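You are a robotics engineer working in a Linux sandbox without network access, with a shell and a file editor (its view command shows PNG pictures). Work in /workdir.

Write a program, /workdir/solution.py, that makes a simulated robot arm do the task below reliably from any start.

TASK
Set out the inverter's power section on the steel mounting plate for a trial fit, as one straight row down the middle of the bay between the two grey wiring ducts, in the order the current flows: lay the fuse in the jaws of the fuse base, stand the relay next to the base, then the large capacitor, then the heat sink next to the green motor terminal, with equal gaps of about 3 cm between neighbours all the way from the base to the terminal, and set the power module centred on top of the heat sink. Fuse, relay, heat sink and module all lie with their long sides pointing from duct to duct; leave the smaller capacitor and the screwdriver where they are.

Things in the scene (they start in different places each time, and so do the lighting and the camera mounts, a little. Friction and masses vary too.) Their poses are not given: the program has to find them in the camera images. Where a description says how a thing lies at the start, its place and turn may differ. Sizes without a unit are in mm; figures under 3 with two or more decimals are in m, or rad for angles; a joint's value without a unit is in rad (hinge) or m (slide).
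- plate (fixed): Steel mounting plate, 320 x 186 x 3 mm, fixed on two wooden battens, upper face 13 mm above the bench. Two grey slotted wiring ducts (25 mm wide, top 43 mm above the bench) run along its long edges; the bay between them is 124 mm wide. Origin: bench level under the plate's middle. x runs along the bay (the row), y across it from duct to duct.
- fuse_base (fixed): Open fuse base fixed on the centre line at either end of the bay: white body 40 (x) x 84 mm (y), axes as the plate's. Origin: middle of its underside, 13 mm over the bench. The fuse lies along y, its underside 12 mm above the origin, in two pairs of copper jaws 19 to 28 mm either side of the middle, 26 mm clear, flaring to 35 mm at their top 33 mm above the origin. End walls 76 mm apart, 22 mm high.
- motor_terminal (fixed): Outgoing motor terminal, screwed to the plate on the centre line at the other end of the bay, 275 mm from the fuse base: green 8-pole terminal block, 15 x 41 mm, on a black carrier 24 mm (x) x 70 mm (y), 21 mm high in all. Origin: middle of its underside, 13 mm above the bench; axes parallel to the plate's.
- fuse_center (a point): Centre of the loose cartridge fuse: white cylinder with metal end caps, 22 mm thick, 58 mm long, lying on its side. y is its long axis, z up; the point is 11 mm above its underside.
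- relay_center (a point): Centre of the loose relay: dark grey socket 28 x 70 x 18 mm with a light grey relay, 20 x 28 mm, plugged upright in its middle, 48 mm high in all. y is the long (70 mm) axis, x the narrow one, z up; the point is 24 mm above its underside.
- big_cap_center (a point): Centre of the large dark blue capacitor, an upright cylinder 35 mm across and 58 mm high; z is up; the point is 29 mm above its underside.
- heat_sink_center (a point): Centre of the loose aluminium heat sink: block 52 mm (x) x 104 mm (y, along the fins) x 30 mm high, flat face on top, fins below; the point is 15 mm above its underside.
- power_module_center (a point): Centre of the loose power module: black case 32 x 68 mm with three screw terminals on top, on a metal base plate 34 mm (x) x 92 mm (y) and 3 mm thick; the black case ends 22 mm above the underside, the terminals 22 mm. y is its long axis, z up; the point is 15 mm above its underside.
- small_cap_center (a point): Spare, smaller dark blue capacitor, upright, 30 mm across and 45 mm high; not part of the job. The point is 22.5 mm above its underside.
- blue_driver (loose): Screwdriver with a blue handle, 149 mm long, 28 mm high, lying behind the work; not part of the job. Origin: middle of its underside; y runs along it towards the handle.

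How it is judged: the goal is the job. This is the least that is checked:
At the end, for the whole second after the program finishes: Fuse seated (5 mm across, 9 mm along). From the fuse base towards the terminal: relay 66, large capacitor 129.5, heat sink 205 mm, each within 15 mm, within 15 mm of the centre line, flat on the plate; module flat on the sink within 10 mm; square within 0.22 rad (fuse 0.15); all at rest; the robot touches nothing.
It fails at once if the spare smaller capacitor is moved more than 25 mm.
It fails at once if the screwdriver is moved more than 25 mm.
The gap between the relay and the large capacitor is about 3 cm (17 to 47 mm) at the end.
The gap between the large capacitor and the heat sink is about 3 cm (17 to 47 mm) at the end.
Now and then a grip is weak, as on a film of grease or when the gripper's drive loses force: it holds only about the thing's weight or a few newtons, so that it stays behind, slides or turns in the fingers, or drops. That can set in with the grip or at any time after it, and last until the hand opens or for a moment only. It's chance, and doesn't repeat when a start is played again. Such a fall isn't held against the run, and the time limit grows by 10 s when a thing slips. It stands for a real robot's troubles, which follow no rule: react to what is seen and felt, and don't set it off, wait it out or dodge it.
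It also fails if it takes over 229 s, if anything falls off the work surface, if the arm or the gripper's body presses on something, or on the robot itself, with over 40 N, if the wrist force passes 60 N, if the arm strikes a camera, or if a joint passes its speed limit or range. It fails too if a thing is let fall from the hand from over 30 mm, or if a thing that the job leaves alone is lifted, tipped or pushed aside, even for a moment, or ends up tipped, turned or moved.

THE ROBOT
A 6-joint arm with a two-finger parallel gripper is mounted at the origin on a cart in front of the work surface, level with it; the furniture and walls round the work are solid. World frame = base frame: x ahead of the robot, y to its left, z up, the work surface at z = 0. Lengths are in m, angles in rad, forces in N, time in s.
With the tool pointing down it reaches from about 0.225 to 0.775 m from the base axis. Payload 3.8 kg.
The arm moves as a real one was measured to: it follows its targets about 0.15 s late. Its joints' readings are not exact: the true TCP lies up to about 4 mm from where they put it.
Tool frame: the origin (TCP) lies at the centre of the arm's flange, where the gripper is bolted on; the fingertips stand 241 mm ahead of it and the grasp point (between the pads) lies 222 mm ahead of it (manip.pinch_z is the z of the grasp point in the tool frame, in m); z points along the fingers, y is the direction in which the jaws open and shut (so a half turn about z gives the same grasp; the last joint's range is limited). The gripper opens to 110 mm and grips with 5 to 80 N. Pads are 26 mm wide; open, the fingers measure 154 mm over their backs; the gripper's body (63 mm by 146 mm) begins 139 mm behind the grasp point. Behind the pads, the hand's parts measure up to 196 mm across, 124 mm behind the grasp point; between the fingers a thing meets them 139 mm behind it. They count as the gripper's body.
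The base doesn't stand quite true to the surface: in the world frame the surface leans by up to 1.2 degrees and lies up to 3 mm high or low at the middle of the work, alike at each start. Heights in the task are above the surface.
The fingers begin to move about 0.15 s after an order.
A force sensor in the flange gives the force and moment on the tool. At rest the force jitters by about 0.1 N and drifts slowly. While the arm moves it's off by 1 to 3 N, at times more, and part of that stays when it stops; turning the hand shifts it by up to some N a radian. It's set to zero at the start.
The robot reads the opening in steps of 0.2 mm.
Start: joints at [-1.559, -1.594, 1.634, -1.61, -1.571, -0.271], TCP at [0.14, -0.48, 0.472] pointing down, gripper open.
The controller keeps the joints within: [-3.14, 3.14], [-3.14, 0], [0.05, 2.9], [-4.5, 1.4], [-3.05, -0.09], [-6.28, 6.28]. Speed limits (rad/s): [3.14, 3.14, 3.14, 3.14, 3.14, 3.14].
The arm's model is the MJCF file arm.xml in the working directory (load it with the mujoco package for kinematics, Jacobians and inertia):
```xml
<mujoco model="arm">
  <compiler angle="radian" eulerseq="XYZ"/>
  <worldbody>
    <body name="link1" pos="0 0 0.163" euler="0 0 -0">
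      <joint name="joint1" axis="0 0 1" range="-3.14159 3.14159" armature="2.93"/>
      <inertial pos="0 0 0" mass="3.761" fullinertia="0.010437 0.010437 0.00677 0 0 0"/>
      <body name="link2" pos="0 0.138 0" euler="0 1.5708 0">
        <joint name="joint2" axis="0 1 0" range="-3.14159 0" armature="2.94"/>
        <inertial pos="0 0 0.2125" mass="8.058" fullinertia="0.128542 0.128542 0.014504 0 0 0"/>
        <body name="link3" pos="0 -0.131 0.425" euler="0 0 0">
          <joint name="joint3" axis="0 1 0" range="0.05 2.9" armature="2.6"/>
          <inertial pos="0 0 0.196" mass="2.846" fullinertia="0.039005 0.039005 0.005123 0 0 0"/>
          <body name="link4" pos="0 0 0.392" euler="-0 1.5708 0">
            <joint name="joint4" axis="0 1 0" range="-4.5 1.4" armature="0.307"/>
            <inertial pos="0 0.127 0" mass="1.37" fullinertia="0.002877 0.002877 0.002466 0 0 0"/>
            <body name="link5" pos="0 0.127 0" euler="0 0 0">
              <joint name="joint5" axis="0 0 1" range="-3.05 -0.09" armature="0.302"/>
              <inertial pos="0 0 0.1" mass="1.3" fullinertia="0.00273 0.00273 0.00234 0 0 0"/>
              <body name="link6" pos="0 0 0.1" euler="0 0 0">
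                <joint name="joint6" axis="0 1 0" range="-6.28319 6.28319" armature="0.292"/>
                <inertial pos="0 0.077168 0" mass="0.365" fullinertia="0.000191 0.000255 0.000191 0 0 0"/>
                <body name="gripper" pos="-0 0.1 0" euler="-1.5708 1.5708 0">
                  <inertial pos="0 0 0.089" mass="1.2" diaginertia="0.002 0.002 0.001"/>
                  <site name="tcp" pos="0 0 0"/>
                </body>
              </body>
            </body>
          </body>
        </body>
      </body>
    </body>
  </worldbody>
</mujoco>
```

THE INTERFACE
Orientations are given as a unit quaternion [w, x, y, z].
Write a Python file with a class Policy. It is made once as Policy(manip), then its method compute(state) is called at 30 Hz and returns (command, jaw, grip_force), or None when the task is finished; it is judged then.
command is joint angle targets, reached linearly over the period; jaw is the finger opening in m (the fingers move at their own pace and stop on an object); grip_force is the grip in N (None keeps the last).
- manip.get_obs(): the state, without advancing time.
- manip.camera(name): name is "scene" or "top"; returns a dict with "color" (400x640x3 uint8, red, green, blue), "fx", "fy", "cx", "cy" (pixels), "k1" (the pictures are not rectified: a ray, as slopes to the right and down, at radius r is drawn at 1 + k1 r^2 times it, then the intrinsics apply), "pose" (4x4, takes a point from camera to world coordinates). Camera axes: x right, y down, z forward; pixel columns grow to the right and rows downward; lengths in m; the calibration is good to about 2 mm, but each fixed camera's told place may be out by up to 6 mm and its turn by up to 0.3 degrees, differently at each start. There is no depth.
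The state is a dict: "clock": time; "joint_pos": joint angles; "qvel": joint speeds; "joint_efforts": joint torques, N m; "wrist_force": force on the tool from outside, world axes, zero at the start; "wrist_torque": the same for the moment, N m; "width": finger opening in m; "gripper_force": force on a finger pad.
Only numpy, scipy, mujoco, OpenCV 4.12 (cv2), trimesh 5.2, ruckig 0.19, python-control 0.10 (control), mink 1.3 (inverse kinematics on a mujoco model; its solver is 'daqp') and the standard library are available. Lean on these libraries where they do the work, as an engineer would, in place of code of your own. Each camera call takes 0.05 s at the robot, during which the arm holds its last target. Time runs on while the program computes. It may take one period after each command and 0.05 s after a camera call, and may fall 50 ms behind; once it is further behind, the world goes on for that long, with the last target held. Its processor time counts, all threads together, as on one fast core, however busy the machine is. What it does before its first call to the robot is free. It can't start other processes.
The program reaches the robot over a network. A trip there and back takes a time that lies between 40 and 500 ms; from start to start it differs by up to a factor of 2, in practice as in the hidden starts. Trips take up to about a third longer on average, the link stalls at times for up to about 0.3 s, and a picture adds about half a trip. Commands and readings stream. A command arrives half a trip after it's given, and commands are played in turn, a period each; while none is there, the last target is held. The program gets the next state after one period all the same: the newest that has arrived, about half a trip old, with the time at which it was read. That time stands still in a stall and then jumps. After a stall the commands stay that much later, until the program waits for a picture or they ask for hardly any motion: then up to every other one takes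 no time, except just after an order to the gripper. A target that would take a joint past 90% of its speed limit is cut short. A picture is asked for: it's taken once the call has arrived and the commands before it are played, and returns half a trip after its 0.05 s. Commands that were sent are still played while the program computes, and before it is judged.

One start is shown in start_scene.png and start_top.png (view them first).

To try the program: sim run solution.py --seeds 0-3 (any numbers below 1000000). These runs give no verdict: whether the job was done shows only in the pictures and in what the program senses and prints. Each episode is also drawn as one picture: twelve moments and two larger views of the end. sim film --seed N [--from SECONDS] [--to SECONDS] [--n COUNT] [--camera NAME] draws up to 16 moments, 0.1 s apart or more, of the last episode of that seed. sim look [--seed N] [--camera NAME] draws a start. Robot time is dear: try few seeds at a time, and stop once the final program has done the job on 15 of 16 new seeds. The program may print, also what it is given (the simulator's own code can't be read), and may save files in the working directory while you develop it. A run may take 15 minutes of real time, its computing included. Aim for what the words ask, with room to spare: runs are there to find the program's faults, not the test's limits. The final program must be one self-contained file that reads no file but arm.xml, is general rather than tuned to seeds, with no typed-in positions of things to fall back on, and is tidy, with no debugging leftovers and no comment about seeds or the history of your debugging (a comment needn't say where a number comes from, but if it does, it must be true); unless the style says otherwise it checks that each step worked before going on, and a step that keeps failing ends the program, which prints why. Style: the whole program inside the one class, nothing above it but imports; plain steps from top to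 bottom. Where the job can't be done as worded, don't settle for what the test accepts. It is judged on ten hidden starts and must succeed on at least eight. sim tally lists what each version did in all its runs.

View /workdir/start_scene.png

View /workdir/start_top.png

```bash
cd /workdir; ls -la; cat arm.xml | head -5; sim --help; sim run --help; sim look --help; sim film --help; nproc; python -V
```

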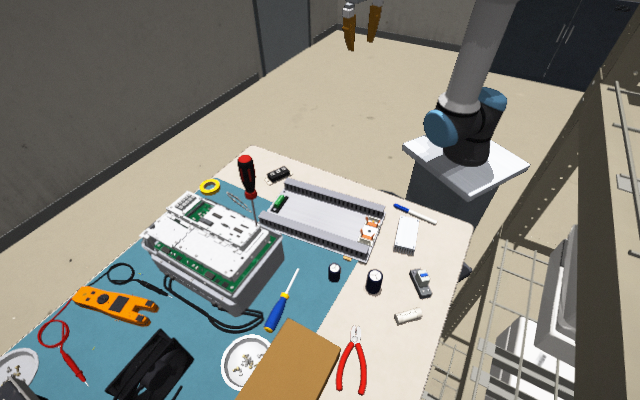

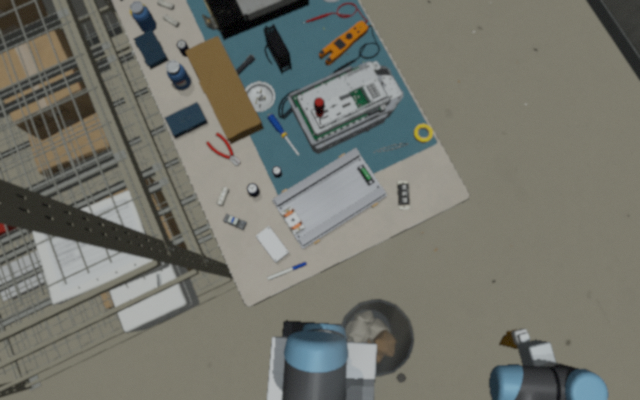

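```text
total 748
drwxr-xr-x  3 agent agent   4096 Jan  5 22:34 .
drwxr-xr-x 23 root  root    4096 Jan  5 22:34 ..
-rw-r--r--  1 agent agent   1902 Jan  1  1970 arm.xml
drwxr-xr-x  2 agent agent   4096 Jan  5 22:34 pics
-rw-r--r--  1 agent agent 396561 Jan  1  1970 start_scene.png
-rw-r--r--  1 agent agent 350491 Jan  1  1970 start_top.png
<mujoco model="arm">
  <compiler angle="radian" eulerseq="XYZ"/>
  <worldbody>
    <body name="link1" pos="0 0 0.163" euler="0 0 -0">
      <joint name="joint1" axis="0 0 1" range="-3.14159 3.14159" armature="2.93"/>
usage: sim [-h] {run,look,film,tally} ...

positional arguments:
  {run,look,film,tally}

options:
  -h, --help            show this help message and exit
usage: sim run [-h] [--seeds SEEDS] [--film] program

positional arguments:
  program

options:
  -h, --help     show this help message and exit
  --seeds SEEDS
  --film
usage: sim look [-h] [--seed SEED] [--camera CAMERA]

options:
  -h, --help       show this help message and exit
  --seed SEED
  --camera CAMERA
usage: sim film [-h] [--seed SEED] [--from START] [--to STOP] [--n N]
                [--camera CAMERA]

options:
  -h, --help       show this help message and exit
  --seed SEED
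  --from START
  --to STOP
  --n N
  --camera CAMERA
4
Python 3.13.15
```

```bash
cd /workdir; for s in 0 1 2 3; do sim look --seed $s; done; ls -la pics; sim tally; pip list 2>/dev/null
```

```text
picture: /workdir/pics/look_1.png
picture: /workdir/pics/look_2.png
picture: /workdir/pics/look_3.png
picture: /workdir/pics/look_4.png
total 1560
drwxr-xr-x 2 agent agent   4096 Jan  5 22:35 .
drwxr-xr-x 3 agent agent   4096 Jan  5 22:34 ..
-rw-r--r-- 1 agent agent 389398 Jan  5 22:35 look_1.png
-rw-r--r-- 1 agent agent 396300 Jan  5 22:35 look_2.png
-rw-r--r-- 1 agent agent 398300 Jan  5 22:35 look_3.png
-rw-r--r-- 1 agent agent 396287 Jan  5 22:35 look_4.png
no runs yet
```

```bash
cd /workdir; mkdir -p data dev; cat > dev/cap.py <<'E'
import numpy as np, pickle, time, os, glob
class Policy:
    def __init__(s, manip):
        s.m=manip
        print([a for a in dir(manip) if not a.startswith('_')], manip.pinch_z)
    def compute(s, st):
        print(st)
        d={'scene':[], 'top':[]}
        for i in range(3):
            for n in d:
                d[n].append(s.m.camera(n)); print(s.m.get_obs()['clock'])
        for n in d: print({k:v for k,v in d[n][0].items() if k!='color'})
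        fn='data/cap_%d.pkl'%int(abs(d['top'][0]['pose'][0,3])*1e7)
        pickle.dump(d,open(fn,'wb')); print(fn)
        return None
E
time sim run dev/cap.py --seeds 0-1; ls data pics
```

```bash
cd /workdir; python -c "
import cv2,numpy as np
a=[cv2.imread(f'pics/look_{i}.png') for i in range(1,5)]
cv2.imwrite('dev/m.png',np.vstack([np.hstack(a[:2]),np.hstack(a[2:])]))"
```

View /workdir/dev/m.png

```text
seed 0: ran (4.71 s)
  peaks (forces smoothed over 0.04 s; joint_speed as a share of its limit): {'wrist_N': 0.04, 'joint_speed': 0.0}
  printed:
    ['IKError', 'camera', 'get_obs', 'pinch_z'] 0.2224
    {'clock': 0.0, 'joint_pos': array([-1.559328, -1.594308,  1.633848, -1.610292, -1.5708  , -0.271368]), 'qvel': array([ 0.00035119, -0.00050833, -0.00196745, -0.00065672, -0.00185539,
           -0.00023411]), 'joint_efforts': array([-2.83467249e-01, -2.28599252e+01, -2.46037439e+01, -2.84774273e+00,
           -7.72851042e-03,  2.88374223e-03]), 'wrist_force': array([0., 0., 0.]), 'wrist_torque': array([-7.57016090e-05, -1.06514582e-03,  6.44317786e-04]), 'gripper_force': 0.0, 'width': 0.110572}
    0.4
    0.975
    1.55
    2.1083
    2.6667
    3.2333
    {'fx': 314.75734131484546, 'fy': 314.75734131484546, 'cx': 319.7414106758355, 'cy': 204.16708335351922, 'k1': -0.02276867210196681, 'pose': array([[-0.82338017,  0.4108409 , -0.39147778,  0.89705381],
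           [ 0.56746826,  0.59001017, -0.57434116,  0.5016111 ],
           [-0.00498697, -0.69505233, -0.71894185,  0.66732816],
           [ 0.        ,  0.        ,  0.        ,  1.        ]])}
    {'fx': 486.2910262390054, 'fy': 486.2910262390054, 'cx': 321.3671349198245, 'cy': 195.64251878659516, 'k1': -0.04640850831357218, 'pose': array([[-0.0033278 , -0.97694329,  0.21347303,  0.26763577],
           [-0.99988566,  0.00639967,  0.0137005 ,  0.01490371],
           [-0.01475077, -0.21340303, -0.97685289,  1.53504772],
           [ 0.        ,  0.        ,  0.        ,  1.        ]])}
    data/cap_2676357.pkl
seed 1: ran (4.01 s)
  peaks (forces smoothed over 0.04 s; joint_speed as a share of its limit): {'wrist_N': 0.04, 'joint_speed': 0.0}
  printed:
    ['IKError', 'camera', 'get_obs', 'pinch_z'] 0.2224
    {'clock': 0.0, 'joint_pos': array([-1.559292, -1.594284,  1.6338  , -1.610316, -1.570788, -0.271284]), 'qvel': array([-0.00108066,  0.00050102, -0.00166207,  0.00011886,  0.00212899,
            0.00157255]), 'joint_efforts': array([-2.81904258e-01, -2.28693766e+01, -2.46001766e+01, -2.84667235e+00,
            2.36141024e-04,  6.71264134e-03]), 'wrist_force': array([0., 0., 0.]), 'wrist_torque': array([0.01234565, 0.00822996, 0.00465198]), 'gripper_force': 0.0, 'width': 0.110572}
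    0.325
    0.775
    1.2167
    1.6667
    2.1167
    2.575
    {'fx': 314.75734131484546, 'fy': 314.75734131484546, 'cx': 319.7414106758355, 'cy': 204.16708335351922, 'k1': -0.02276867210196681, 'pose': array([[-0.8491404 ,  0.38653404, -0.35993334,  0.91322201],
           [ 0.52812155,  0.63033983, -0.56899853,  0.51995132],
           [ 0.00694302, -0.6732482 , -0.73938397,  0.67030422],
           [ 0.        ,  0.        ,  0.        ,  1.        ]])}
    {'fx': 486.2910262390054, 'fy': 486.2910262390054, 'cx': 321.3671349198245, 'cy': 195.64251878659516, 'k1': -0.04640850831357218, 'pose': array([[-0.0189639 , -0.98106999,  0.19272274,  0.26741669],
           [-0.99972024,  0.02133163,  0.01021792,  0.00428534],
           [-0.01413559, -0.19247505, -0.98120005,  1.5303953 ],
           [ 0.        ,  0.        ,  0.        ,  1.        ]])}
    data/cap_2674166.pkl
2 run
data:
cap_2674166.pkl
cap_2676357.pkl

pics:
look_1.png
look_2.png
look_3.png
look_4.png

real	0m3.953s
user	0m0.020s
sys	0m0.008s
```

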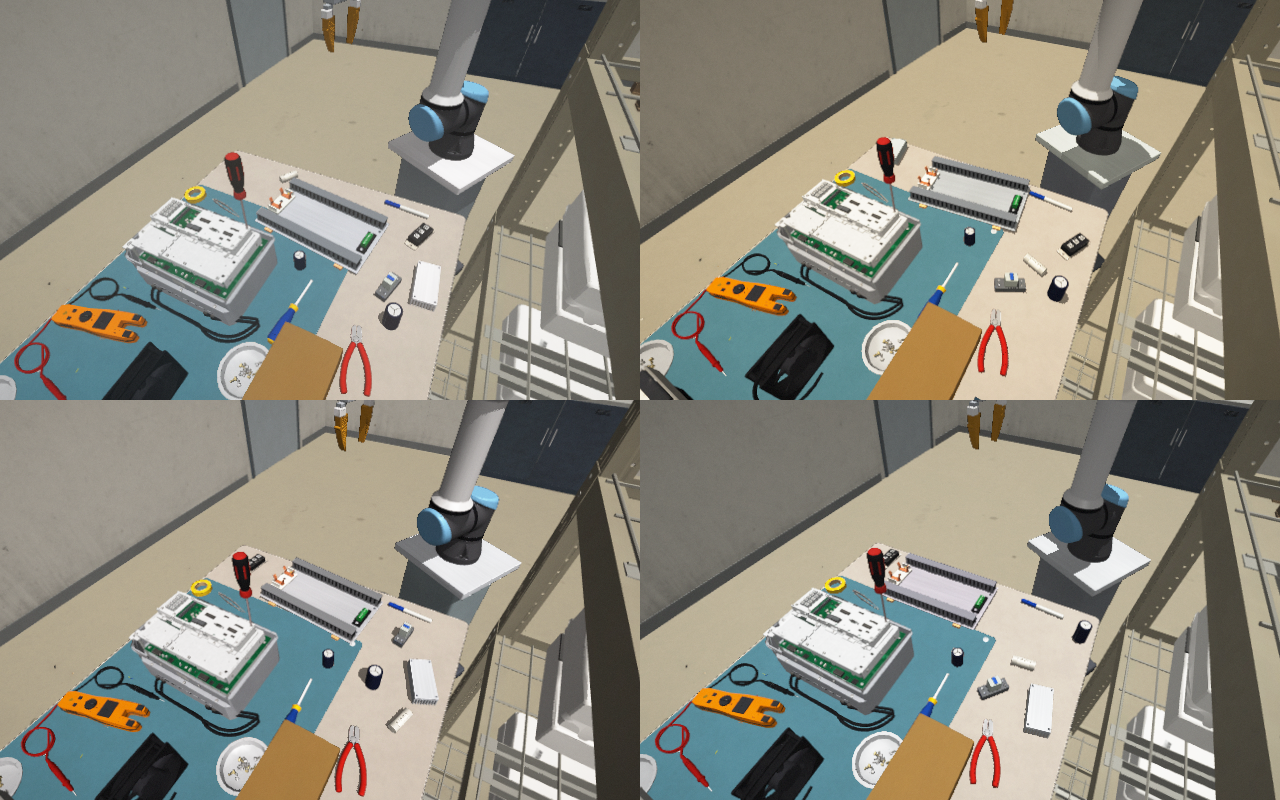

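```bash
cd /workdir; mv data/cap_2676357.pkl data/s0.pkl; mv data/cap_2674166.pkl data/s1.pkl; cat > dev/u.py <<'E'
import numpy as np, cv2, pickle
def load(s):
    d=pickle.load(open(f'/workdir/data/s{s}.pkl','rb'))
    o={}
    for n in d:
        c=dict(d[n][0]); c['img']=np.mean([x['color'] for x in d[n]],0).astype(np.float32); o[n]=c
    return o
def proj(c,P):
    Q=(np.asarray(P,float)-c['pose'][:3,3])@c['pose'][:3,:3]
    x=Q[...,:2]/Q[...,2:]
    x=x*(1+c['k1']*(x**2).sum(-1,keepdims=True))
    return x*[c['fx'],c['fy']]+[c['cx'],c['cy']]
def ray(c,uv):
    d=(np.asarray(uv,float)-[c['cx'],c['cy']])/[c['fx'],c['fy']]; x=d.copy()
    for i in range(6): x=d/(1+c['k1']*(x**2).sum(-1,keepdims=True))
    return np.concatenate([x,np.ones_like(x[...,:1])],-1)@c['pose'][:3,:3].T
def back(c,uv,z):
    r=ray(c,uv);o=c['pose'][:3,3]
    return o+r*((z-o[2])/r[...,2:])
def tri(c1,u1,c2,u2):
    A=0;b=0
    for c,u in((c1,u1),(c2,u2)):
        r=ray(c,u);r/=np.linalg.norm(r);M=np.eye(3)-np.outer(r,r);A=A+M;b=b+M@c['pose'][:3,3]
    return np.linalg.solve(A,b)
def ortho(c,z=0,x=(0.2,0.95),y=(-0.5,0.5),res=0.001):
    X,Y=np.meshgrid(np.arange(x[1],x[0],-res),np.arange(y[1],y[0],-res),indexing='ij')
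    uv=proj(c,np.stack([X,Y,X*0+z],-1)).astype(np.float32)
    return cv2.remap(c['img'],uv[...,0],uv[...,1],cv2.INTER_CUBIC)
def save(f,im): cv2.imwrite(f,np.clip(im,0,255).astype(np.uint8)[...,::-1])
E
cd dev; python -c "
from u import *
d=load(0)
save('a.png',ortho(d['top']))
save('b.png',cv2.resize(d['scene']['img'][135:345,200:480],None,fx=5,fy=5,interpolation=cv2.INTER_CUBIC))
save('c.png',cv2.resize(d['top']['img'][100:310,190:470],None,fx=5,fy=5,interpolation=cv2.INTER_CUBIC))
r=pickle.load(open('../data/s0.pkl','rb'))
for n in r: print(np.std(r[n][0]['color'].astype(float)-r[n][1]['color'])/1.41,[x['color'].mean() for x in r[n]])
"
```

View /workdir/dev/a.png

View /workdir/dev/b.png

View /workdir/dev/c.png

```text
1.268120949927075 [np.float64(137.80086328125), np.float64(137.80034505208334), np.float64(137.79649869791666)]
0.9965442052469791 [np.float64(118.46875), np.float64(118.46872395833333), np.float64(118.46979427083333)]
```

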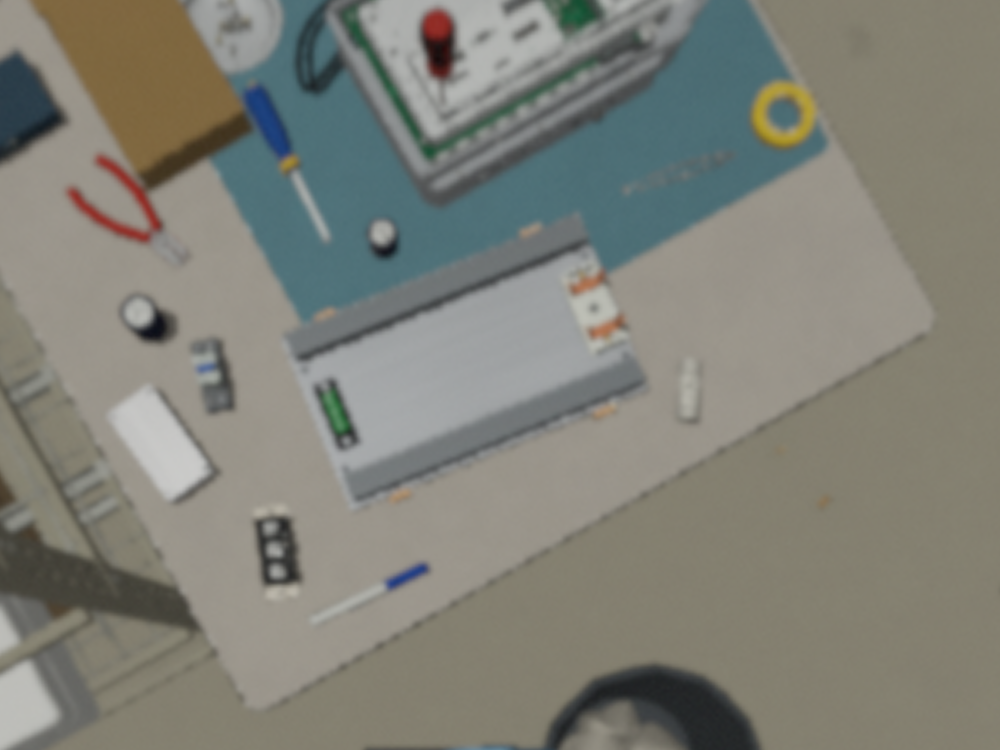

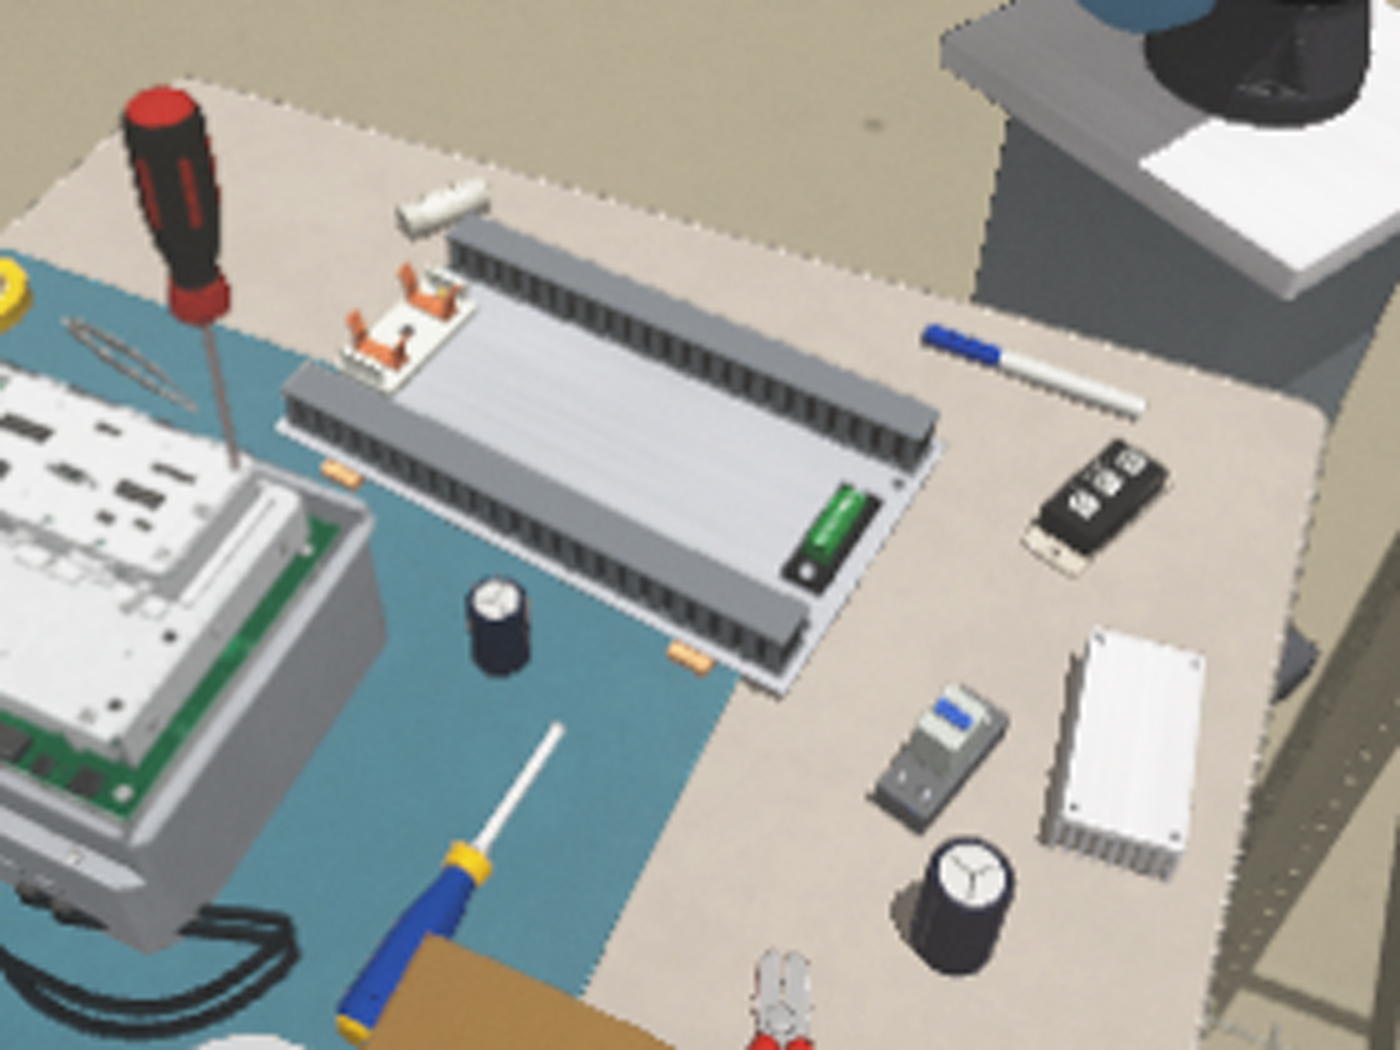

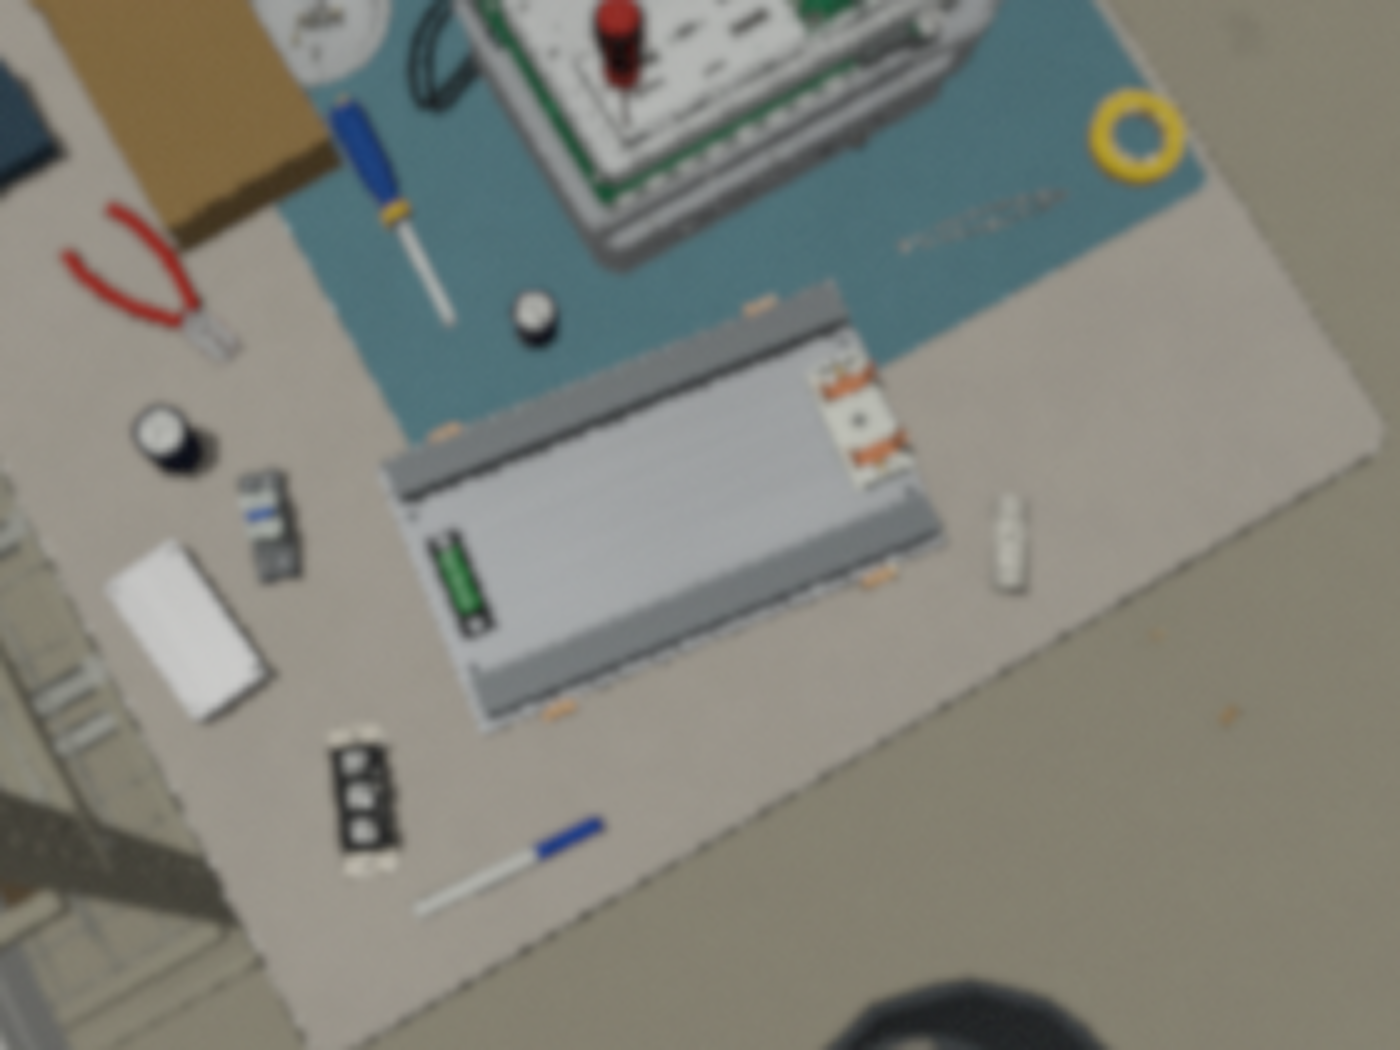

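```bash
cd /workdir; mkdir -p data/look; for s in $(seq 0 23); do for c in scene top; do f=$(sim look --seed $s --camera $c | awk '{print $2}'); mv $f data/look/${s}_$c.png; done; done; python -c "
import cv2,numpy as np
a=[cv2.imread(f'data/look/{i}_top.png')[90:330,170:490] for i in range(24)]
cv2.imwrite('dev/m.png',np.vstack([np.hstack(a[i:i+6]) for i in range(0,24,6)]))
a=[cv2.imread(f'data/look/{i}_scene.png')[120:360,180:500] for i in range(24)]
cv2.imwrite('dev/n.png',np.vstack([np.hstack(a[i:i+6]) for i in range(0,24,6)]))"
```

View /workdir/dev/m.png

View /workdir/dev/n.png

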